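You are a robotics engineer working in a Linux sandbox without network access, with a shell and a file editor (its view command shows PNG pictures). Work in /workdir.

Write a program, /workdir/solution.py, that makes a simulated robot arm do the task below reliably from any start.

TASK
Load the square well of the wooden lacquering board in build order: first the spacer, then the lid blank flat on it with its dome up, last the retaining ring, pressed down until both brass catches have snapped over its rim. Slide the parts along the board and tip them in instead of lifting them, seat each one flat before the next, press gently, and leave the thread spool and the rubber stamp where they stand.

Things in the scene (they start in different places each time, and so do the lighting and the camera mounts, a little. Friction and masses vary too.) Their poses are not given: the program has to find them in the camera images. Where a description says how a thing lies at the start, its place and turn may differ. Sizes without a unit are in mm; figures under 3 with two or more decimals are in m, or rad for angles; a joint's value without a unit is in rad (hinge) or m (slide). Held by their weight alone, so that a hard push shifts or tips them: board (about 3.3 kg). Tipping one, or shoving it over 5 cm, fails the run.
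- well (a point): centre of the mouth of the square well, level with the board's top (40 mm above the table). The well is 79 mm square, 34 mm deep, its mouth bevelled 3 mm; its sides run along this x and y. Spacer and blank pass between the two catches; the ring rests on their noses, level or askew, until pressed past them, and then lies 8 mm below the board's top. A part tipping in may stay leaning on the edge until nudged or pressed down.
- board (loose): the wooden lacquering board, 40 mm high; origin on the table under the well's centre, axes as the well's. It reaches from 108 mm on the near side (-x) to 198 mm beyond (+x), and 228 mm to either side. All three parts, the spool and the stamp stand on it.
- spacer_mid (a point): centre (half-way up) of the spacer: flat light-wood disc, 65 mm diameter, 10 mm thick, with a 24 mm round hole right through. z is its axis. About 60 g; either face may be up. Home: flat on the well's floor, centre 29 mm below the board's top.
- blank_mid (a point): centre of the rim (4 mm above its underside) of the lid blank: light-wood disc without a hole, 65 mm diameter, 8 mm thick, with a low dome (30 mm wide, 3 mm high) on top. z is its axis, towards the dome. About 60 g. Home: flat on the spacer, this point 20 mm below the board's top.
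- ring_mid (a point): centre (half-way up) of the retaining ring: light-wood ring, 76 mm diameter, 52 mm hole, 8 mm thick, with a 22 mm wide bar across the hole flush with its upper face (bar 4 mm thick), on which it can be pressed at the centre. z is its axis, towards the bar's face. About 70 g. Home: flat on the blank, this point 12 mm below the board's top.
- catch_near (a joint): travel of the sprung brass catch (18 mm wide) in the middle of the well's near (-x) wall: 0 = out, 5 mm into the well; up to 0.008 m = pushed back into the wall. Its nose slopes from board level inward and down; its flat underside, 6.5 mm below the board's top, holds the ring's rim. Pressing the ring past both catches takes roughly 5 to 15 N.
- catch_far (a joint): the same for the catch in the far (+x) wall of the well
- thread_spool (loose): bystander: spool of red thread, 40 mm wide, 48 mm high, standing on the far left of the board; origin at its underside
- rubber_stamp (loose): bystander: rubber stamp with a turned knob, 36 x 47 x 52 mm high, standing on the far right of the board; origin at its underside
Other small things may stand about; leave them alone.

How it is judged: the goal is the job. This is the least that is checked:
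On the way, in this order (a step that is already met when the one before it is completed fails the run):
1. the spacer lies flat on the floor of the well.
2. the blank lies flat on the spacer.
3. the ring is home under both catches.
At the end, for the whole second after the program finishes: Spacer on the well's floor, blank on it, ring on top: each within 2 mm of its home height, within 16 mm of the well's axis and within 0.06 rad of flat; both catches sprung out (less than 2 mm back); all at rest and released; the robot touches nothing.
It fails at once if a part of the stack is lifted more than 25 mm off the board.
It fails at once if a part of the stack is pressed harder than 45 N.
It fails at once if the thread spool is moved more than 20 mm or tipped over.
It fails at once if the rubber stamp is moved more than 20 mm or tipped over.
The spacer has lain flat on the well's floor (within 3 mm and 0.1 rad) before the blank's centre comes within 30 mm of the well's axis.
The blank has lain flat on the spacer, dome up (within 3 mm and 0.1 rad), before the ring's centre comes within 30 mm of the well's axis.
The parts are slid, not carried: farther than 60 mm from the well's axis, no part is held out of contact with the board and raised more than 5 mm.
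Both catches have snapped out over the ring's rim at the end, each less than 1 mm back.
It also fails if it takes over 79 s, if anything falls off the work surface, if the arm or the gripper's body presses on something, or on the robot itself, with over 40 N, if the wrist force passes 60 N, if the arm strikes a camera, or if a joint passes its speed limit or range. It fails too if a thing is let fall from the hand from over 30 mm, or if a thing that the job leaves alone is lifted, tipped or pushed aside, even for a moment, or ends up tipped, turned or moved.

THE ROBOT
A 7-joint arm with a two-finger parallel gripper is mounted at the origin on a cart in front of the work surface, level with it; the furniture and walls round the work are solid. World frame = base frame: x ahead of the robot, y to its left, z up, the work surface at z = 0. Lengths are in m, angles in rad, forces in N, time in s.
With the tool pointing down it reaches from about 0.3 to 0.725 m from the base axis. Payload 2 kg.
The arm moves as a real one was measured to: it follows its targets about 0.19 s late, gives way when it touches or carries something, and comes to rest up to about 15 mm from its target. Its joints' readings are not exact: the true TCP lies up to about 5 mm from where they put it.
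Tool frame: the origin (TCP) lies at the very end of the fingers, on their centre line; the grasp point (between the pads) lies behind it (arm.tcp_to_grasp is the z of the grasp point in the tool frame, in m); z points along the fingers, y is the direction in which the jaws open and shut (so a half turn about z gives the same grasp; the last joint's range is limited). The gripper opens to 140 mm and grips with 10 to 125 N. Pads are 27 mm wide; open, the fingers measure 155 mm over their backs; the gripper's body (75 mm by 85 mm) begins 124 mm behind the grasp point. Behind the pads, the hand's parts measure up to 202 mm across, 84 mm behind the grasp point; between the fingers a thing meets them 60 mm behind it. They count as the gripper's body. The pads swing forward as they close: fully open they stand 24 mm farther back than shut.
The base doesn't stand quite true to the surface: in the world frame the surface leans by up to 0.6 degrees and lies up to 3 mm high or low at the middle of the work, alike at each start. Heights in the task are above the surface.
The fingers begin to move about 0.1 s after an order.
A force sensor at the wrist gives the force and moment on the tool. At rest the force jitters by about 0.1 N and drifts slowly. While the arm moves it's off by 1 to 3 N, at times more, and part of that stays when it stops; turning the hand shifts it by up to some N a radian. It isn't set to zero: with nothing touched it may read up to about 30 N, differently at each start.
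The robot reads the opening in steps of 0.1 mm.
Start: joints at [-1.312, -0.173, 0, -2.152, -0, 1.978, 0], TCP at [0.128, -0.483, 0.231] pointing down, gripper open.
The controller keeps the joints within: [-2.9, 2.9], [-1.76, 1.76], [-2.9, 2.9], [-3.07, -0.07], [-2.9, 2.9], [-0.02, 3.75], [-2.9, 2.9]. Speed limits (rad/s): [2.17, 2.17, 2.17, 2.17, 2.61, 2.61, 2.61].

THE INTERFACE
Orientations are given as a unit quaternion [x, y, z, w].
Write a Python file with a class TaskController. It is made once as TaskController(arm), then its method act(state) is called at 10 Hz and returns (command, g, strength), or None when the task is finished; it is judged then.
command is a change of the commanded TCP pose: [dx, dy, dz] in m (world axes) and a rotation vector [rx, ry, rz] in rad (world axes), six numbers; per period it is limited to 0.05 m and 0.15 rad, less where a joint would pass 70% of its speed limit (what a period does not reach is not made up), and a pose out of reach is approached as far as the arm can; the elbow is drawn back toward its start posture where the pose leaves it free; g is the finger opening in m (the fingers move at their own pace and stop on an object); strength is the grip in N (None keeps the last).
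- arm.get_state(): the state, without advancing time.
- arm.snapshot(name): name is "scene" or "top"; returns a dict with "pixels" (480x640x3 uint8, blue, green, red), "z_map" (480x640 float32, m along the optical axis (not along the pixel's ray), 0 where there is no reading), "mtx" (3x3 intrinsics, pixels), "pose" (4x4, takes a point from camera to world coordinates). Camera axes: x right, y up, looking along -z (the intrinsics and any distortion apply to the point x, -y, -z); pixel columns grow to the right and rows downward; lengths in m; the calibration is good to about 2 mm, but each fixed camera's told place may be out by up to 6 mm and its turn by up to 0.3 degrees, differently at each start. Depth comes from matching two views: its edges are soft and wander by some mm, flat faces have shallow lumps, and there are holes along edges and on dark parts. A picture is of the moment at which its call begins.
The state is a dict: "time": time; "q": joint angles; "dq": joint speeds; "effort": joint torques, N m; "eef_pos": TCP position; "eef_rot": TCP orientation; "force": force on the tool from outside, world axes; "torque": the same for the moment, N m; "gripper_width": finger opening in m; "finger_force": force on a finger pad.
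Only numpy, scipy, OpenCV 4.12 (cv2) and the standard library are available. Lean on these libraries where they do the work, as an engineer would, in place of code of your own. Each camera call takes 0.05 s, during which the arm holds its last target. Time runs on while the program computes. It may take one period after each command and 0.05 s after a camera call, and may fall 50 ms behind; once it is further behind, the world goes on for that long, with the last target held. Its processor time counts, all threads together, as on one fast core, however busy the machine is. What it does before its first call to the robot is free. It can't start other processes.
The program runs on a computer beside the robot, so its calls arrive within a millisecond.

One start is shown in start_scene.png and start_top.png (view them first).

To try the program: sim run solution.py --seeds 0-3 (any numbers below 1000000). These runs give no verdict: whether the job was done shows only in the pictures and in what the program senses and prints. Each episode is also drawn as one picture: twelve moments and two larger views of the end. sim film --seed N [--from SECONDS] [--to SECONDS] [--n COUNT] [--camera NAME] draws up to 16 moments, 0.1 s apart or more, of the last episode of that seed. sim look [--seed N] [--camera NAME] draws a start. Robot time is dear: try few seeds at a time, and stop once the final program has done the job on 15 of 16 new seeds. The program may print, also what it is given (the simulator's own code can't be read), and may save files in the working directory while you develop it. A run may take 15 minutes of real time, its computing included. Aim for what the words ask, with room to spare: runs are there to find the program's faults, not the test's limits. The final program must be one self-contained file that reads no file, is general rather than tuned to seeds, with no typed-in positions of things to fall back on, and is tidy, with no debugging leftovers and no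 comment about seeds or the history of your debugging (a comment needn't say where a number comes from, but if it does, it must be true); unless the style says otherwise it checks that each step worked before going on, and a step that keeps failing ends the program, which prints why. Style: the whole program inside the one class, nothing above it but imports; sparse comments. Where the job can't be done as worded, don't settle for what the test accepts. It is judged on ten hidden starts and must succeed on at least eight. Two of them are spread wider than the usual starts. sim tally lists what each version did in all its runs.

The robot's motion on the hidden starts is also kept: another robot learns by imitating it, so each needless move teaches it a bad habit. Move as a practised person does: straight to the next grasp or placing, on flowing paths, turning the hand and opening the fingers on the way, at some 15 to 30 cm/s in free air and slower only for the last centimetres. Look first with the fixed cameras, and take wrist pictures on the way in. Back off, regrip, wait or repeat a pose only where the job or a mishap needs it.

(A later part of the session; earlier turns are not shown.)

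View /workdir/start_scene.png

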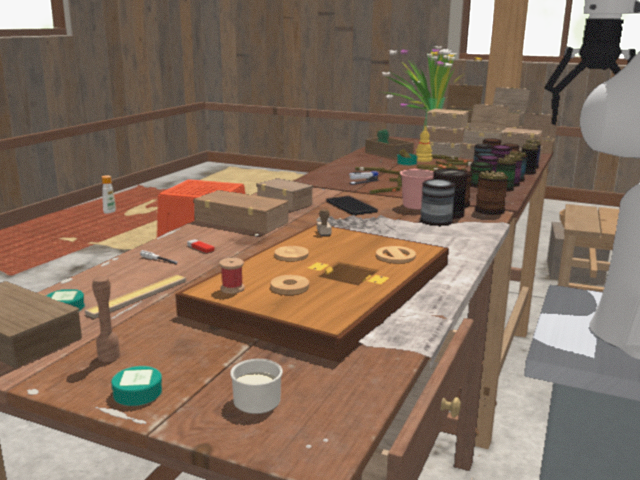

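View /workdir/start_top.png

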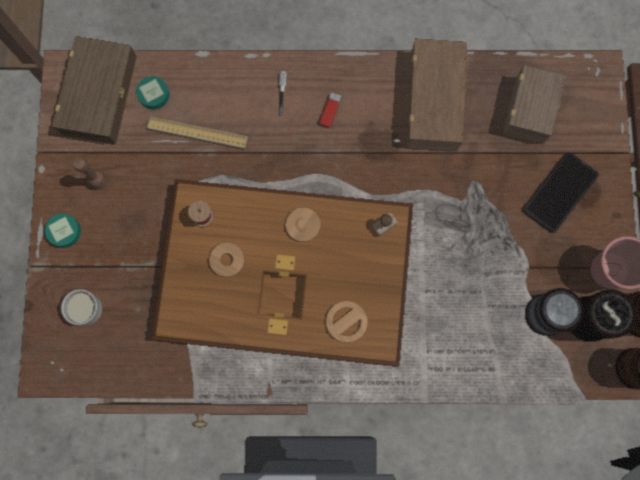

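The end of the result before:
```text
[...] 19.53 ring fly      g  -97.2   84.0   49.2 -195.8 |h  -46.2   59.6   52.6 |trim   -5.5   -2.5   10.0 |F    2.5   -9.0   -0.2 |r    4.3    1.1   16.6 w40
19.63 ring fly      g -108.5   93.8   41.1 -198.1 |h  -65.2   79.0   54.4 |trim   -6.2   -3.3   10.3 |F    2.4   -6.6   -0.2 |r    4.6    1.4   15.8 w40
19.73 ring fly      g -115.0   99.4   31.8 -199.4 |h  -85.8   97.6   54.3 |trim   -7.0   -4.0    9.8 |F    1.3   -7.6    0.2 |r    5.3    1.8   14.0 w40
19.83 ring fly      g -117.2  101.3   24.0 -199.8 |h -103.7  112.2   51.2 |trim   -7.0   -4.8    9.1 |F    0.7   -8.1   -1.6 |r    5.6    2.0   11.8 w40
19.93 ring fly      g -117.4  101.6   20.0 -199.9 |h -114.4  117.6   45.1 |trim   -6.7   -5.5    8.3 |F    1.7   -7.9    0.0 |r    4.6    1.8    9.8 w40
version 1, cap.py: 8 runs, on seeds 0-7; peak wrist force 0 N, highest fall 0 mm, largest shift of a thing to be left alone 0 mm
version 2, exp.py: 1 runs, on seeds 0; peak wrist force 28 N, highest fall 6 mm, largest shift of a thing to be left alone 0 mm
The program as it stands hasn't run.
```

```bash
cd /workdir; which gcc cc g++ clang; cat > kin.py <<'E'
import numpy as np
from scipy.spatial.transform import Rotation as R
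DH=[(0,.333,0),(0,0,-np.pi/2),(0,.316,np.pi/2),(.0825,0,np.pi/2),(-.0825,.384,-np.pi/2),(0,0,np.pi/2),(.088,0,np.pi/2)]
def frames(q):
    T=np.eye(4);o=[]
    for (a,d,al),t in zip(DH,q):
        ca,sa,c,s=np.cos(al),np.sin(al),np.cos(t),np.sin(t)
        T=T@np.array([[c,-s,0,a],[s*ca,c*ca,-sa,-sa*d],[s*sa,c*sa,ca,ca*d],[0,0,0,1]]);o.append(T)
    return np.array(o)
TOOL=0.35
def fk(q,tool=None):
    F=frames(q);p=F[6,:3,3]+F[6,:3,2]*(TOOL if tool is None else tool)
    z=F[:,:3,2];J=np.vstack([np.cross(z,p-F[:,:3,3]).T,z.T])
    return p,F[6,:3,:3],J
E
cat > t2.py <<'E'
from kin import *
import pickle
np.set_printoptions(precision=4,suppress=True,linewidth=200)
L=pickle.load(open('runs/r000.pkl','rb'))['log']
for l in L[::40]:
    F=frames(l['q'])[6];print(F[:3,:3].T@(l['eef_pos']-F[:3,3]),(R.from_matrix(F[:3,:3]).inv()*R.from_quat(l['eef_rot'])).as_rotvec(),l['q'])
E
python3 t2.py
```

```text
[ 0.     -0.      0.3509] [ 0.  0. -0.] [-1.312  -0.1743  0.0011 -2.1508 -0.      1.9786  0.    ]
[-0.     -0.      0.3509] [ 0. -0.  0.] [-0.6904  0.1704  0.1959 -2.2651 -0.0664  2.4328  1.1184]
[-0.      0.      0.3509] [ 0. -0. -0.] [-0.2786  0.0464  0.118  -2.4519 -0.0263  2.4919  1.5932]
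[-0.      0.      0.3509] [-0. -0.  0.] [-0.0484  0.3948  0.0601 -1.9113 -0.027   2.2958  2.3015]
[0.     0.     0.3509] [-0.  0.  0.] [ 0.6587  0.1942 -0.8167 -2.2798  0.1591  2.3979  2.8824]
[0.     0.     0.3509] [-0.  0.  0.] [ 1.9399  1.0625 -1.7791 -2.6596  1.1319  1.9132  2.8887]
[0.     0.     0.3509] [-0.  0.  0.] [ 0.9367  1.7178 -1.8048 -2.4612  1.5569  1.2069  2.8511]
[0.     0.     0.3509] [-0.  0.  0.] [ 0.5754  1.389  -1.8914 -2.103   1.3334  1.3212  2.7942]
which: no gcc in (/usr/local/sbin:/usr/local/bin:/usr/sbin:/usr/bin:/sbin:/bin)
which: no cc in (/usr/local/sbin:/usr/local/bin:/usr/sbin:/usr/bin:/sbin:/bin)
which: no g++ in (/usr/local/sbin:/usr/local/bin:/usr/sbin:/usr/bin:/sbin:/bin)
which: no clang in (/usr/local/sbin:/usr/local/bin:/usr/sbin:/usr/bin:/sbin:/bin)
```

```bash
cd /workdir; sed -i 's/TOOL=0.35$/TOOL=0.3509/' kin.py; cat >> kin.py <<'E'
Q0=np.array([-1.312,-0.173,0,-2.152,0,1.978,0])
def ik(q,p,Rm,k=0.,n=4):
    q=q.copy()
    for i in range(n):
        a,b,J=fk(q);Ji=np.linalg.pinv(J)
        q+=Ji@np.r_[p-a,R.from_matrix(Rm@b.T).as_rotvec()]
    return q
E
cat > t2.py <<'E'
from kin import *
import pickle
L=pickle.load(open('runs/r000.pkl','rb'))['log']
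f=lambda v:' '.join('%6.1f'%x for x in v)
for a,l in zip(L[:135],L[1:]):
    qc=ik(l['q'],a['cmd'],R.from_quat(a['cmdrot']).as_matrix())
    print('%5.2f'%l['time'],'e',f((qc-l['q'])*1e3),'|dq',f(l['dq']*1e2),'|tau',f(l['effort']), '|q3 %.3f'%l['q'][2])
E
python3 t2.py
```

```text
 0.38 e    1.9   -9.5    2.6  -13.0    1.4   10.6    5.6 |dq   -0.1   -0.0    0.2    0.3    0.3   -0.1    0.1 |tau    0.1  -25.7   -0.2   23.5    0.7    2.5   -0.0 |q3 0.001
 0.48 e    7.0  -15.6   10.3  -23.0    3.1   14.6   23.4 |dq    0.1   -0.2    2.5   -0.1    0.1    0.2   -0.1 |tau    0.6  -25.9    0.3   22.9    0.9    2.7    0.2 |q3 0.002
 0.58 e   14.1  -25.0   21.2  -38.8    6.4   21.2   51.2 |dq    0.7    0.2    7.4   -1.0   -0.1    0.4    6.4 |tau    1.4  -26.1    0.9   22.2    1.1    2.7    0.4 |q3 0.007
 0.68 e   22.3  -36.8   32.9  -57.4   11.5   30.8   78.2 |dq    6.2   -0.7   12.2   -5.5    0.0    0.1   22.0 |tau    2.0  -26.6    1.3   22.0    1.3    2.8    0.4 |q3 0.017
 0.78 e   30.5  -46.9   44.0  -73.7   18.2   42.6  102.5 |dq   12.0   -4.1   18.0  -12.3    0.0    3.9   37.9 |tau    2.1  -26.7    1.3   22.0    1.6    3.0    0.4 |q3 0.032
 0.88 e   36.3  -50.9   51.6  -81.7   25.5   49.8  119.2 |dq   17.8   -7.5   24.0  -19.4    2.7   10.1   50.9 |tau    1.8  -26.4    1.0   22.1    1.7    3.0    0.4 |q3 0.053
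 0.98 e   37.9  -48.4   54.1  -80.7   29.3   52.7  125.3 |dq   22.5   -8.6   28.3  -22.4    5.7   14.1   60.2 |tau    1.2  -25.9    0.2   22.2    1.7    3.0    0.4 |q3 0.080
 1.08 e   37.1  -41.3   53.7  -74.3   30.9   53.9  125.9 |dq   25.0   -7.8   29.5  -22.6    6.3   15.8   63.7 |tau    0.6  -25.3   -0.7   22.2    1.7    3.1    0.4 |q3 0.109
 1.18 e   35.7  -32.0   52.7  -65.7   31.2   54.5  124.9 |dq   25.2   -5.0   28.3  -20.4    6.1   16.3   64.4 |tau    0.3  -24.7   -1.1   22.1    1.6    3.0    0.4 |q3 0.138
 1.28 e   34.7  -21.8   52.3  -56.8   30.4   55.0  124.5 |dq   24.9   -1.4   27.3  -17.4    6.4   17.5   63.7 |tau    0.4  -24.3   -1.3   22.2    1.6    3.1    0.4 |q3 0.166
 1.38 e   34.2  -10.4   52.8  -47.2   28.6   55.5  125.2 |dq   24.9   -0.0   25.7  -15.3    5.6   18.1   63.0 |tau    0.5  -23.6   -1.3   22.1    1.6    3.1    0.3 |q3 0.192
 1.48 e   33.5    5.6   54.0  -35.1   25.6   56.7  127.0 |dq   25.4   -0.2   24.7  -14.5    4.2   18.1   63.5 |tau    0.6  -22.5   -1.3   22.1    1.6    3.1    0.4 |q3 0.217
 1.58 e   32.3   25.6   55.1  -21.1   21.0   58.8  129.2 |dq   26.1    4.1   24.1  -10.8    2.3   19.0   64.6 |tau    0.6  -21.5   -1.4   21.9    1.6    3.1    0.4 |q3 0.242
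 1.68 e   30.6   45.6   55.7   -7.7   14.8   61.2  131.6 |dq   27.1   11.9   23.3   -6.1    0.1   21.1   65.6 |tau    0.6  -21.2   -1.5   21.7    1.6    3.2    0.3 |q3 0.265
 1.78 e   28.8   63.4   55.6    4.5    5.3   62.9  134.7 |dq   27.2   19.8   21.9   -1.0   -0.2   23.2   65.9 |tau    0.5  -21.4   -1.5   21.6    1.3    3.1    0.4 |q3 0.288
 1.88 e   27.1   79.3   54.7   17.0   -8.9   62.4  139.1 |dq   27.3   26.1   19.8    0.0    0.2   27.7   64.8 |tau    0.6  -22.0   -1.4   21.9    0.8    3.1    0.4 |q3 0.309
 1.98 e   25.5   95.2   52.7   31.9  -28.2   59.6  144.5 |dq   27.7   30.5   17.3    0.0   -0.1   30.7   63.8 |tau    0.5  -22.8   -1.2   22.6    0.1    3.1    0.3 |q3 0.327
 2.08 e   24.7  111.8   48.5   46.9  -50.5   57.9  150.1 |dq   28.9   35.6   14.4    4.5   -7.5   29.9   64.6 |tau    0.5  -23.5   -1.0   22.8   -0.3    3.2    0.4 |q3 0.343
 2.18 e   24.8  125.3   39.7   56.0  -65.6   59.1  148.1 |dq   29.3   41.6   10.2   10.5  -17.1   29.3   66.0 |tau    0.4  -24.3   -0.7   22.5   -0.2    3.1    0.4 |q3 0.355
 2.28 e   23.0  126.4   25.2   55.1  -70.3   59.2  129.8 |dq   30.2   46.4    4.1   14.1  -22.3   30.1   61.5 |tau   -0.0  -25.4   -0.6   21.9   -0.2    3.1    0.3 |q3 0.362
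 2.38 e   18.4  114.0    9.4   46.4  -65.9   56.6  100.5 |dq   25.5   47.6    0.1   13.4  -21.8   29.4   49.7 |tau   -0.5  -27.1   -0.9   21.5   -0.2    3.1    0.3 |q3 0.363
 2.48 e   12.1   90.8   -3.3   35.1  -56.6   48.7   69.9 |dq   18.6   43.8   -3.0   10.4  -18.5   27.3   34.1 |tau   -0.7  -29.0   -1.4   21.5   -0.2    3.1    0.3 |q3 0.363
 2.58 e    6.9   61.7   -9.5   25.4  -44.5   35.3   46.0 |dq   16.3   34.8  -11.4    7.0  -11.9   21.6   17.1 |tau   -0.6  -30.8   -0.7   21.6   -0.2    3.2    0.2 |q3 0.355
 2.68 e    4.7   35.5  -10.0   18.2  -34.3   22.8   33.1 |dq   12.4   23.3  -14.5    5.1   -5.4   13.3    4.6 |tau    0.1  -32.2    0.3   21.7   -0.2    3.2    0.3 |q3 0.342
 2.78 e    4.8   19.1   -8.5   12.2  -28.7   17.0   28.4 |dq   10.1   12.1  -14.2    3.1   -1.3    5.8   -0.2 |tau    0.7  -32.5    1.0   21.4   -0.3    3.2    0.2 |q3 0.327
 2.88 e    5.2   12.4   -6.9    7.7  -26.0   16.6   25.0 |dq    9.8    3.7  -12.8    2.0   -0.1    2.5    0.2 |tau    1.0  -32.1    1.1   21.0   -0.2    3.2    0.2 |q3 0.314
 2.98 e    4.9   11.7   -6.0    5.0  -23.8   18.5   21.7 |dq    9.9   -0.0  -11.2   -0.1   -0.1    1.2    0.1 |tau    0.9  -31.6    1.0   20.7   -0.1    3.1    0.2 |q3 0.302
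 3.08 e    3.6   13.8   -6.2    2.4  -22.1   22.5   18.3 |dq   10.2   -0.1  -11.2   -0.1   -0.3    1.5   -0.1 |tau    0.6  -31.4    0.8   20.4    0.0    3.1    0.1 |q3 0.290
 3.18 e    2.4   15.6   -6.4   -0.2  -20.4   26.2   14.9 |dq    9.9    0.7  -11.1    0.2   -0.1    2.2    0.3 |tau    0.5  -31.2    0.6   20.0    0.0    3.1    0.1 |q3 0.279
 3.28 e    1.6   16.0   -6.1   -2.9  -18.8   28.8   11.8 |dq    8.7    2.8  -10.9    0.0   -0.1    3.4    0.2 |tau    0.5  -31.3    0.5   19.7    0.1    3.1    0.1 |q3 0.268
 3.38 e    1.3   14.9   -5.6   -5.9  -17.2   30.6    9.2 |dq    8.6    3.9  -10.5   -0.2    0.1    3.9    0.1 |tau    0.7  -31.6    0.6   19.5    0.1    3.1   -0.1 |q3 0.258
 3.48 e    1.2   12.8   -4.8   -9.0  -15.7   32.0    7.1 |dq    7.9    4.7   -9.6    0.1    0.2    4.3    0.1 |tau    0.7  -31.8    0.6   19.4    0.1    3.1   -0.1 |q3 0.248
 3.58 e    0.7   12.4   -4.8  -12.3  -14.5   34.6    5.7 |dq    8.7   -0.5   -7.8    0.0   -0.3    0.4   -0.1 |tau    0.1  -31.0   -0.1   18.7    0.3    3.1   -0.1 |q3 0.239
 3.78 e   -1.8    1.7   -3.3  -13.2   -6.4   25.4   -0.5 |dq    4.2   -0.4   -3.9    0.2    0.2    0.1    0.2 |tau    0.2  -31.2   -0.0   18.5    0.3    3.1   -0.1 |q3 0.226
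 3.88 e   -2.7   -0.6   -3.1  -15.7   -4.4   25.6   -2.3 |dq    4.9   -0.5   -4.9   -0.0    0.1    0.3    0.0 |tau    0.1  -32.1   -0.2   18.9    0.6    3.1   -0.2 |q3 0.222
 3.98 e   -1.7   -6.3   -1.3  -22.1   -1.5   26.4   -0.9 |dq    6.8    0.1   -5.9   -0.3   -0.1    0.3    0.0 |tau    0.1  -32.2   -0.2   18.7    0.7    3.0   -0.1 |q3 0.216
 4.08 e    3.4  -17.0    3.6  -35.7    2.2   29.5    7.4 |dq    7.6   -0.9   -6.4   -0.5   -0.3    0.3   -0.1 |tau    0.7  -32.5    0.5   18.3    0.8    3.0   -0.1 |q3 0.210
 4.18 e   11.2  -30.5   10.6  -52.9    6.5   32.9   20.5 |dq    8.1   -1.6   -6.9   -2.0   -0.4    3.1   -0.0 |tau    2.3  -32.8    2.0   17.5    1.0    2.8    0.0 |q3 0.203
 4.28 e   18.2  -41.2   18.6  -65.2   10.2   31.6   23.0 |dq    9.6   -5.0   -3.8   -8.0    0.2    6.8    0.0 |tau    3.5  -32.8    3.1   17.1    1.2    2.6    0.2 |q3 0.197
 4.38 e   22.1  -48.7   22.2  -72.9   14.2   29.8   31.0 |dq   14.4   -8.6   -0.2  -12.9   -0.1    5.2    2.9 |tau    3.2  -32.7    2.9   17.1    1.4    2.5    0.3 |q3 0.196
 4.48 e   22.5  -53.3   22.5  -76.6   18.8   29.1   39.2 |dq   20.0  -11.9    0.2  -16.2    1.7    4.1   10.1 |tau    2.3  -32.3    2.3   17.3    1.6    2.6    0.3 |q3 0.196
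 4.58 e   21.5  -55.7   21.5  -77.4   23.6   28.7   46.1 |dq   20.8  -13.2   -0.1  -18.1    0.6    4.2   16.6 |tau    1.7  -32.0    1.9   17.5    1.7    2.7    0.4 |q3 0.196
 4.68 e   20.9  -57.0   20.2  -76.7   26.5   28.2   54.6 |dq   20.3  -13.7    0.4  -19.0    3.0    3.8   20.3 |tau    1.3  -31.6    1.6   17.7    1.7    2.7    0.4 |q3 0.196
 4.83 e   16.6  -51.7   15.2  -67.2   26.3   26.7   59.5 |dq   15.5  -12.3    0.2  -16.2    3.8    2.1   20.0 |tau    0.4  -31.0    0.8   18.1    1.6    2.9    0.4 |q3 0.196
 4.93 e   20.6  -55.5   15.6  -70.2   27.2   27.3   93.9 |dq   13.9  -11.7    0.0  -15.4    4.0    3.2   30.8 |tau    1.3  -30.9    1.4   17.9    1.6    2.9    0.4 |q3 0.196
 5.03 e   23.9  -60.7   13.4  -74.4   28.5   27.4  155.6 |dq   15.5  -12.7    0.1  -16.4    5.1    3.3   53.9 |tau    1.4  -30.6    1.4   17.8    1.7    2.8    0.6 |q3 0.196
 5.13 e   19.7  -53.2   14.2  -62.4   25.3   24.1  109.4 |dq   17.1  -13.6    0.0  -17.9    3.0    2.1   70.6 |tau    1.2  -30.2    1.1   18.2    1.5    3.0    0.2 |q3 0.196
 5.23 e   15.2  -44.2   13.6  -49.3   23.5   22.2   64.8 |dq   16.5  -11.6   -0.1  -14.4    3.2    0.3   41.7 |tau    0.7  -29.9    0.6   18.7    1.5    3.1    0.2 |q3 0.196
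 5.33 e   12.3  -36.7   11.9  -38.6   21.2   21.0   43.5 |dq   14.3   -8.6   -0.3   -9.3    2.5    0.4   24.3 |tau    0.5  -29.5    0.1   18.8    1.5    3.1    0.3 |q3 0.196
 5.43 e   10.6  -30.5   10.6  -30.8   19.5   19.4   34.1 |dq   11.9   -5.1    0.1   -4.6    1.1   -0.1   15.6 |tau    0.6  -29.4    0.1   18.6    1.5    3.1    0.3 |q3 0.196
 5.53 e    9.9  -25.8   10.0  -26.1   18.2   17.9   30.3 |dq    9.7   -2.9    0.1   -1.4    1.1    0.2   11.4 |tau    0.8  -29.2   -0.0   18.6    1.4    3.0    0.4 |q3 0.196
 5.68 e    7.5  -22.8    7.7  -23.6   16.8   16.8   24.9 |dq    8.0   -0.4    0.1   -0.5    0.5    0.0    7.4 |tau    0.5  -29.2   -0.4   18.6    1.4    3.0    0.4 |q3 0.196
 5.78 e    8.6  -21.7    8.7  -22.2   16.3   16.4   26.9 |dq    7.1    0.2   -0.1    0.1   -0.3    0.2    7.7 |tau    1.0  -29.3   -0.2   18.8    1.4    3.0    0.3 |q3 0.196
 5.88 e    9.7  -20.8    9.7  -21.0   15.9   15.9   28.9 |dq    8.9   -0.1   -0.5    0.1    0.0   -0.1    8.6 |tau    1.1  -29.2   -0.2   18.9    1.4    3.0    0.3 |q3 0.196
 5.98 e   10.0  -20.0    9.8  -19.9   15.6   15.6   29.3 |dq   10.7    0.2   -1.2   -0.4    0.2    0.2    9.1 |tau    1.1  -29.2   -0.3   18.9    1.4    3.0    0.3 |q3 0.195
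 6.08 e    7.2  -19.0    7.3  -18.5   15.4   15.1   24.2 |dq   11.7   -0.0   -1.6    0.0   -0.4   -0.4    9.3 |tau    0.7  -29.2   -0.5   19.0    1.4    3.0    0.4 |q3 0.193
 6.18 e    2.6  -17.8    3.0  -16.9   15.3   14.7   15.7 |dq   10.2    0.2   -3.0    0.3    0.1    0.3    6.5 |tau    0.4  -29.3   -0.9   19.2    1.5    3.0    0.3 |q3 0.191
 6.28 e   -0.2  -16.8    0.4  -15.4   15.2   14.3   10.6 |dq    7.6   -0.0   -5.7   -0.0    0.1    0.2    2.1 |tau    0.3  -29.2   -1.0   19.3    1.4    3.0    0.4 |q3 0.186
 6.38 e   -1.1  -15.8   -0.3  -14.0   15.2   13.9    8.6 |dq    5.3   -0.2   -6.5   -0.1    0.6    0.2   -0.2 |tau    0.6  -29.3   -0.7   19.4    1.4    3.0    0.3 |q3 0.180
 6.48 e   -0.8  -14.8    0.0  -12.6   15.2   13.5    7.2 |dq    4.4    0.2   -7.2   -0.0   -0.1   -0.4    0.4 |tau    0.8  -29.3   -0.4   19.5    1.4    3.1    0.3 |q3 0.173
 6.58 e   -0.1  -13.8    0.7  -11.1   15.2   13.0    6.3 |dq    4.5   -0.0   -6.5   -0.1    0.2    0.4   -0.1 |tau    1.0  -29.3   -0.3   19.6    1.3    3.1    0.2 |q3 0.167
 6.73 e    0.9  -17.1    1.8   -8.7   16.5    7.4    5.3 |dq    3.4    0.2   -4.1   -0.5    0.1   -0.2   -0.0 |tau    1.0  -29.5   -0.3   19.8    1.3    3.1    0.2 |q3 0.158
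 6.83 e    3.3  -27.5    4.4   -4.6   19.5   -7.1    7.7 |dq    4.3   -0.3   -4.0    0.1   -0.1    0.1    0.0 |tau    1.1  -30.2   -0.2   20.3    1.4    2.9    0.2 |q3 0.154
 6.93 e    9.9  -37.2   10.7   -1.4   22.1  -22.9   19.3 |dq    5.9   -4.3   -2.8    1.0    1.6   -0.0    0.4 |tau    1.6  -30.5    0.2   20.6    1.4    2.5    0.3 |q3 0.150
 7.03 e   16.2  -39.3   16.3   -0.9   21.7  -33.1   33.5 |dq    9.1   -7.8    0.2    1.8    2.3    0.1    5.4 |tau    1.9  -30.1    0.5   20.4    1.4    1.9    0.4 |q3 0.149
 7.13 e   19.9  -36.3   19.7   -2.5   20.8  -38.3   42.4 |dq   15.1   -9.4    0.0    0.1    1.6   -0.5   12.7 |tau    1.7  -29.3    0.7   20.1    1.4    1.6    0.4 |q3 0.149
 7.23 e   21.4  -30.7   21.1   -5.9   19.8  -35.5   46.8 |dq   19.1   -8.2    0.3    0.3    1.5   -4.7   17.1 |tau    1.3  -28.8    0.9   19.9    1.4    1.6    0.4 |q3 0.149
 7.33 e   20.1  -21.2   19.9  -10.6   17.7  -23.7   46.6 |dq   18.7   -4.8    1.9   -0.1    0.6   -3.4   19.2 |tau    0.9  -28.3    0.7   19.5    1.5    1.6    0.3 |q3 0.150
 7.43 e   13.0  -13.3   12.9  -16.3   15.7  -11.4   34.7 |dq   16.2    0.3    2.8    0.2    0.2   -0.1   18.1 |tau    0.3  -28.0    0.1   18.9    1.5    1.7    0.3 |q3 0.152
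 7.53 e    5.6   -9.6    5.6  -20.1   14.6   -2.6   21.6 |dq   11.6    0.3    0.1   -2.5   -0.2    0.0   11.7 |tau   -0.2  -27.5   -0.4   18.7    1.4    1.9    0.3 |q3 0.153
 7.63 e    1.3   -6.0    1.4  -21.4   13.5    6.1   14.1 |dq    4.6    0.3    0.1   -4.8   -0.0    0.2    4.8 |tau    0.1  -27.2   -0.7   18.8    1.3    2.3    0.3 |q3 0.153
 7.73 e   -0.6   -2.3   -0.5  -21.4   12.5   14.9   10.7 |dq    0.1    0.3    0.1   -5.3    0.0    0.0    0.5 |tau    0.6  -27.1   -0.9   18.9    1.3    2.6    0.4 |q3 0.153
 7.83 e   -1.1    3.0   -1.0  -19.2   11.1   23.3    9.6 |dq    0.9    0.0   -3.2   -5.1   -0.1   -0.1   -0.2 |tau    0.8  -26.8   -0.8   18.9    1.2    2.9    0.3 |q3 0.152
 7.93 e   -0.7    9.4   -0.7  -15.7    9.3   31.2    9.0 |dq    2.1    1.5   -5.3   -3.7   -0.3   -0.4   -0.1 |tau    1.0  -26.6   -0.5   18.8    1.1    3.2    0.2 |q3 0.147
 8.03 e   -0.2   15.3   -0.2  -11.9    7.3   37.0    9.2 |dq    3.2    3.9   -5.2   -2.1    0.1    4.2    0.0 |tau    1.0  -26.6   -0.5   18.7    1.0    3.2    0.2 |q3 0.142
 8.13 e    0.3   19.3    0.2   -8.7    5.2   38.4    9.8 |dq    3.7    6.3   -5.2   -0.5    0.0    6.8    0.3 |tau    1.0  -26.7   -0.5   18.6    1.0    3.2    0.2 |q3 0.137
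 8.23 e    0.5   21.3    0.4   -6.6    3.3   38.1   10.7 |dq    4.3    7.9   -4.9    0.2    0.1    8.1   -0.0 |tau    1.0  -26.9   -0.4   18.6    0.9    3.1    0.2 |q3 0.132
 8.33 e    0.7   22.3    0.3   -4.5    1.4   36.9   11.6 |dq    3.8    8.4   -4.5    0.2    0.0    8.4    0.0 |tau    1.0  -27.2   -0.4   18.7    0.8    3.2    0.2 |q3 0.127
 8.43 e    0.8   23.0    0.1   -2.4   -0.4   35.5   12.4 |dq    4.3    8.2   -4.4   -0.0    0.1    8.2    0.2 |tau    1.0  -27.5   -0.4   18.8    0.8    3.2    0.2 |q3 0.122
 8.53 e    0.9   23.6   -0.1   -0.6   -2.0   34.3   13.0 |dq    3.4    8.6   -4.2   -0.0   -0.2    8.2   -0.1 |tau    0.9  -27.7   -0.3   18.9    0.7    3.2    0.2 |q3 0.118
 8.63 e    0.9   24.3   -0.4    1.0   -3.4   33.3   13.6 |dq    3.4    8.0   -4.2   -0.3   -0.1    8.2   -0.3 |tau    1.0  -27.9   -0.3   18.9    0.6    3.2    0.2 |q3 0.114
 8.73 e    1.0   25.0   -0.7    2.4   -4.8   32.5   14.0 |dq    3.7    7.7   -3.8   -0.5    0.0    7.8    0.0 |tau    0.9  -28.0   -0.3   18.9    0.6    3.2    0.2 |q3 0.110
 8.83 e    1.2   25.7   -0.9    3.7   -6.0   31.8   14.3 |dq    3.3    8.0   -3.9   -0.2    0.0    8.1    0.0 |tau    0.9  -28.2   -0.3   18.9    0.5    3.2    0.2 |q3 0.106
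 8.93 e    1.4   26.2   -1.2    4.7   -7.2   31.2   14.6 |dq    3.3    8.1   -3.6   -0.1    0.6    8.0   -0.1 |tau    1.0  -28.3   -0.3   18.9    0.5    3.2    0.1 |q3 0.102
 9.03 e    1.6   26.7   -1.5    5.6   -8.2   30.8   14.8 |dq    3.1    7.6   -3.5    0.3    0.0    7.9   -0.1 |tau    0.9  -28.5   -0.3   18.8    0.4    3.1    0.2 |q3 0.098
 9.13 e    1.8   27.1   -1.7    6.3   -9.2   30.4   15.0 |dq    2.8    8.1   -3.2    0.1    0.5    7.4    0.2 |tau    1.0  -28.6   -0.3   18.8    0.4    3.1    0.1 |q3 0.095
 9.23 e    1.8   31.8   -2.1    5.9  -10.1   32.9   15.2 |dq    3.0    2.1   -3.4   -0.3   -0.1    3.5    0.2 |tau    0.9  -27.3   -0.3   18.0    0.4    3.1    0.1 |q3 0.091
 9.33 e    1.6   38.5   -2.5    5.5  -10.9   39.0   15.4 |dq    3.0    0.1   -2.9   -0.3   -0.1   -0.0    0.0 |tau    0.8  -26.3   -0.4   17.5    0.4    3.2    0.1 |q3 0.088
 9.48 e    1.2   31.8   -2.2    6.0   -8.5   31.8   13.4 |dq    1.9    0.0   -2.0    0.2   -0.2   -0.0    0.1 |tau    0.7  -26.1   -0.5   17.4    0.4    3.2    0.1 |q3 0.084
 9.58 e    0.8   17.3   -1.6    7.2   -5.3   16.1   10.8 |dq    2.0    0.0   -2.3    0.8   -0.3    0.8   -0.3 |tau    0.8  -27.0   -0.5   17.9    0.5    3.1    0.1 |q3 0.082
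 9.68 e    0.4   -4.2   -0.7    9.3   -0.9   -7.8    7.5 |dq    1.8    0.3   -2.2    0.5    0.1    0.3    0.3 |tau    0.8  -28.9   -0.5   18.9    0.6    2.9    0.1 |q3 0.080
 9.78 e    0.3  -25.5    0.4   11.0    3.0  -32.2    4.5 |dq    1.7   -0.2   -2.3    3.4   -0.2   -0.0   -0.1 |tau    0.9  -30.9   -0.3   19.6    0.6    2.4    0.1 |q3 0.078
 9.88 e    0.4  -45.7    1.6    9.5    6.5  -56.6    1.8 |dq    1.5   -3.0   -1.9    5.7    0.2   -0.1   -0.3 |tau    1.0  -32.1   -0.2   19.7    0.7    1.7   -0.0 |q3 0.076
 9.98 e    0.4  -60.7    2.4    5.5    9.9  -72.1   -0.5 |dq    1.8  -10.6   -1.7    6.6   -0.1  -19.8   -0.2 |tau    1.1  -32.6   -0.2   20.1    0.9    1.9   -0.0 |q3 0.074
10.08 e    0.4  -67.7    2.8    3.1   12.9  -73.8   -2.4 |dq    2.3  -17.7   -1.8    4.7   -0.3  -24.1   -0.2 |tau    1.0  -32.1   -0.3   20.5    1.0    1.9    0.0 |q3 0.072
10.18 e    0.6  -68.5    2.7    2.4   15.6  -74.5   -4.0 |dq    2.3  -22.1   -1.2    4.7    0.1  -22.7    0.2 |tau    1.0  -31.1   -0.4   20.3    1.1    1.6    0.0 |q3 0.071
10.28 e    1.1  -53.6    2.3   -2.2   16.4  -58.4   -3.4 |dq    2.2  -23.1   -1.6    4.3   -0.2  -23.9   -0.1 |tau    1.0  -29.6   -0.5   19.9    1.2    1.6    0.0 |q3 0.069
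10.38 e    2.8  -44.5    3.2    3.8   17.9  -59.2    5.2 |dq    2.6  -18.8   -1.3    0.8   -0.0  -16.4    0.1 |tau    1.0  -28.6   -0.5   20.1    1.3    1.6    0.1 |q3 0.068
10.48 e    7.5  -31.2    7.6   26.9   18.5  -70.4   38.8 |dq    2.5  -14.0   -0.4    3.5    0.2  -17.8    1.9 |tau    1.2  -29.0   -0.3   21.3    1.5    1.7    0.4 |q3 0.067
10.58 e   14.5   -5.2   15.7   61.2   17.0  -78.3   92.1 |dq    6.1   -8.7    0.1   13.7    0.1  -22.2   23.0 |tau    1.8  -29.0    0.5   22.2    1.5    1.8    0.5 |q3 0.066
10.68 e   21.9   31.9   24.8   99.5   13.2  -80.7  148.2 |dq   12.9    0.2    0.4   28.2    0.2  -25.8   50.0 |tau    2.1  -28.5    1.6   22.4    1.5    1.8    0.5 |q3 0.066
10.78 e   27.1   78.7   30.8  138.1    6.7  -77.3  192.7 |dq   15.7    5.7    6.8   39.3   -0.1  -27.3   76.5 |tau    2.2  -26.8    1.9   22.5    1.3    1.8    0.5 |q3 0.070
10.88 e   28.8  123.2   30.4  167.7   -2.0  -69.6  214.1 |dq   18.5   22.1   10.6   52.7   -0.0  -24.6   95.3 |tau    1.8  -26.2    1.4   22.1    1.0    1.7    0.4 |q3 0.079
10.98 e   30.0  155.2   24.7  186.0  -11.5  -62.4  220.9 |dq   21.5   39.7    9.1   63.2    0.2  -18.8  102.2 |tau    1.2  -27.0    0.8   21.8    0.7    1.6    0.4 |q3 0.089
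11.08 e   32.3  171.3   15.4  192.1  -19.6  -55.9  214.3 |dq   23.7   54.4    4.5   68.8    0.1  -12.5  102.0 |tau    0.8  -29.0    0.7   21.7    0.4    1.6    0.4 |q3 0.096
11.18 e   33.0  166.1    4.6  177.4  -23.8  -46.6  185.8 |dq   23.7   62.9    0.1   69.4   -0.2   -7.2   92.8 |tau    0.6  -31.7    0.7   21.5    0.0    1.6    0.3 |q3 0.098
11.28 e   29.6  142.6   -4.8  143.2  -25.1  -34.0  141.8 |dq   18.9   63.0   -0.0   61.6    0.3   -1.2   74.8 |tau    0.3  -34.6    0.2   21.4   -0.2    1.5    0.3 |q3 0.098
11.38 e   21.9  105.7  -10.9   98.5  -25.4  -20.7   92.3 |dq   13.3   56.0   -0.2   47.0   -0.7   -0.1   51.1 |tau    0.0  -37.6   -0.3   21.5   -0.3    1.8    0.2 |q3 0.098
11.48 e   13.5   66.4  -13.0   60.5  -24.2  -11.6   53.8 |dq    9.0   42.3   -3.3   30.6   -0.7   -0.0   26.6 |tau   -0.1  -40.2   -0.3   22.2   -0.3    2.4    0.3 |q3 0.096
11.58 e    9.3   37.6  -12.6   38.2  -22.8   -6.7   34.4 |dq    4.1   26.7   -4.9   16.6   -0.2   -0.0    9.6 |tau    0.3  -41.8    0.2   22.8   -0.2    2.7    0.3 |q3 0.092
11.68 e    8.7   23.2  -11.2   26.6  -21.8   -1.8   27.6 |dq    1.0   13.9   -4.5    9.0    0.0    0.3    1.2 |tau    1.0  -41.8    0.8   22.8   -0.2    2.8    0.3 |q3 0.087
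11.78 e    9.3   18.4   -9.8   20.4  -21.0    2.8   25.4 |dq    0.5    6.0   -3.9    4.3    0.3   -0.0   -0.2 |tau    1.4  -41.1    1.1   22.5   -0.2    2.9    0.3 |q3 0.083
11.88 e    9.6   18.3   -8.8   17.0  -20.2    7.3   23.7 |dq    1.0    2.6   -3.1    1.8    0.1    0.1   -0.1 |tau    1.5  -40.4    1.0   22.2   -0.1    2.8    0.3 |q3 0.079
11.98 e    8.9   19.5   -8.4   15.3  -19.3   11.3   21.4 |dq    1.8    1.7   -3.0    0.1   -0.0   -0.4   -0.1 |tau    1.3  -40.1    0.9   22.1   -0.0    3.0    0.3 |q3 0.076
12.08 e    8.1   20.6   -8.1   14.5  -18.4   15.3   19.5 |dq    1.7    2.1   -3.0   -0.1   -0.1   -0.0   -0.0 |tau    1.1  -40.1    0.8   22.1    0.0    3.1    0.2 |q3 0.073
12.18 e    7.5   21.5   -7.7   14.2  -17.5   18.5   17.8 |dq    1.8    3.0   -3.0   -0.2    0.1    1.9   -0.0 |tau    1.1  -40.2    0.7   22.0    0.1    3.2    0.1 |q3 0.070
12.28 e    7.3   21.9   -7.2   14.4  -16.7   19.4   16.5 |dq    1.5    3.5   -2.6   -0.3    0.3    3.4   -0.0 |tau    1.2  -40.3    0.7   22.0    0.0    3.2    0.2 |q3 0.067
12.38 e    7.2   22.0   -6.7   14.6  -15.9   19.4   15.4 |dq    1.4    4.0   -2.6    0.0   -0.0    3.8   -0.1 |tau    1.2  -40.4    0.8   22.0    0.1    3.2    0.1 |q3 0.065
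12.48 e    7.3   21.8   -6.3   14.7  -15.3   19.3   14.7 |dq    1.7    3.9   -2.5   -0.2    0.1    3.7   -0.0 |tau    1.3  -40.6    0.7   22.0    0.1    3.2    0.1 |q3 0.062
12.58 e    7.3   21.6   -5.9   14.6  -14.6   19.2   14.2 |dq    1.4    3.8   -2.4    0.1   -0.0    4.0   -0.0 |tau    1.2  -40.6    0.7   22.0    0.2    3.2    0.1 |q3 0.060
12.68 e    7.2   21.4   -5.6   14.4  -14.0   19.2   13.8 |dq    1.6    3.5   -1.9    0.2    0.0    3.9    0.0 |tau    1.3  -40.7    0.7   21.9    0.2    3.2    0.1 |q3 0.058
12.78 e    7.1   21.2   -5.4   14.0  -13.4   19.4   13.6 |dq    1.7    3.7   -1.8   -0.4   -0.0    3.3    0.1 |tau    1.2  -40.7    0.6   21.8    0.2    3.2    0.1 |q3 0.056
12.88 e    6.9   23.4   -5.2   12.7  -12.8   21.6   13.3 |dq    1.9   -0.5   -1.9    0.8    0.9   -0.9    0.8 |tau    1.2  -39.5    0.6   21.1    0.2    3.1    0.1 |q3 0.054
13.08 e    5.9    5.4   -4.0   17.2  -10.0   -0.8   11.8 |dq    0.9    0.1   -0.4    0.4   -0.1   -0.4    0.1 |tau    1.2  -40.3    0.5   21.6    0.3    3.1    0.0 |q3 0.051
13.18 e    5.9    5.8   -3.9   15.8   -9.8    0.1   11.8 |dq    0.7   -0.4   -0.5    1.9   -0.3    0.9   -0.1 |tau    1.2  -42.2    0.6   22.5    0.4    2.9    0.0 |q3 0.051
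13.28 e    3.4    0.3   -4.4    5.5   -8.7    1.8    8.6 |dq    1.3    0.0   -1.2    3.1    0.4   -0.5    0.2 |tau    1.1  -41.7    0.4   21.7    0.4    2.7    0.1 |q3 0.050
13.38 e   -3.3  -13.8   -5.9  -17.3   -6.6    9.2   -0.9 |dq    0.2    0.4   -1.6    0.2    0.2   -0.2   -0.1 |tau    0.6  -42.2    0.0   21.4    0.5    2.7    0.0 |q3 0.048
13.48 e  -11.5  -32.9   -6.9  -46.8   -3.8   19.8  -14.4 |dq    0.4    0.6   -5.1   -0.0    0.0   -0.4    0.4 |tau   -0.1  -42.6   -0.2   20.2    0.5    2.7   -0.3 |q3 0.045
13.58 e  -19.0  -51.4   -5.8  -73.8   -0.3   30.4  -31.8 |dq   -0.1   -3.4   -8.7   -7.2   -0.0   -0.4   -4.7 |tau   -0.7  -43.4   -0.1   19.8    0.5    3.0   -0.4 |q3 0.038
13.68 e  -22.6  -63.5   -6.6  -89.1    4.9   38.5  -31.7 |dq   -3.2   -9.8   -8.5  -17.6   -0.4    4.4  -10.5 |tau   -1.1  -43.5   -0.3   20.0    0.7    3.1   -0.3 |q3 0.029
13.78 e  -23.4  -68.9   -9.0  -94.5    9.4   38.8  -21.4 |dq   -6.5  -15.0   -6.6  -23.2   -0.1    5.8   -6.2 |tau   -1.2  -42.6   -0.7   19.8    0.9    3.1   -0.3 |q3 0.022
13.88 e  -22.0  -69.6  -11.1  -94.0   13.7   39.7   -6.6 |dq   -8.1  -17.2   -8.1  -25.9   -0.1    7.2   -0.1 |tau   -0.9  -42.1   -0.4   20.2    1.0    3.2   -0.3 |q3 0.014
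13.98 e  -18.1  -68.0  -14.1  -90.3   18.3   39.0   19.6 |dq   -8.3  -17.9   -9.2  -26.2    0.2    7.4    0.1 |tau   -0.6  -41.5   -0.4   20.2    1.4    3.2    0.1 |q3 0.006
14.13 e   -6.4  -56.7  -16.1  -74.2   21.7   34.6   66.9 |dq   -6.2  -15.0   -8.0  -20.2    2.7    4.9    9.8 |tau    0.3  -40.3    0.2   20.2    1.5    3.2    0.5 |q3 -0.008
14.23 e    1.6  -53.3  -25.5  -70.4   24.4   34.0  131.0 |dq   -1.6  -13.5  -10.6  -18.1    4.6    5.2   41.1 |tau   -0.3  -39.8   -0.6   19.8    1.5    3.1    0.6 |q3 -0.017
```

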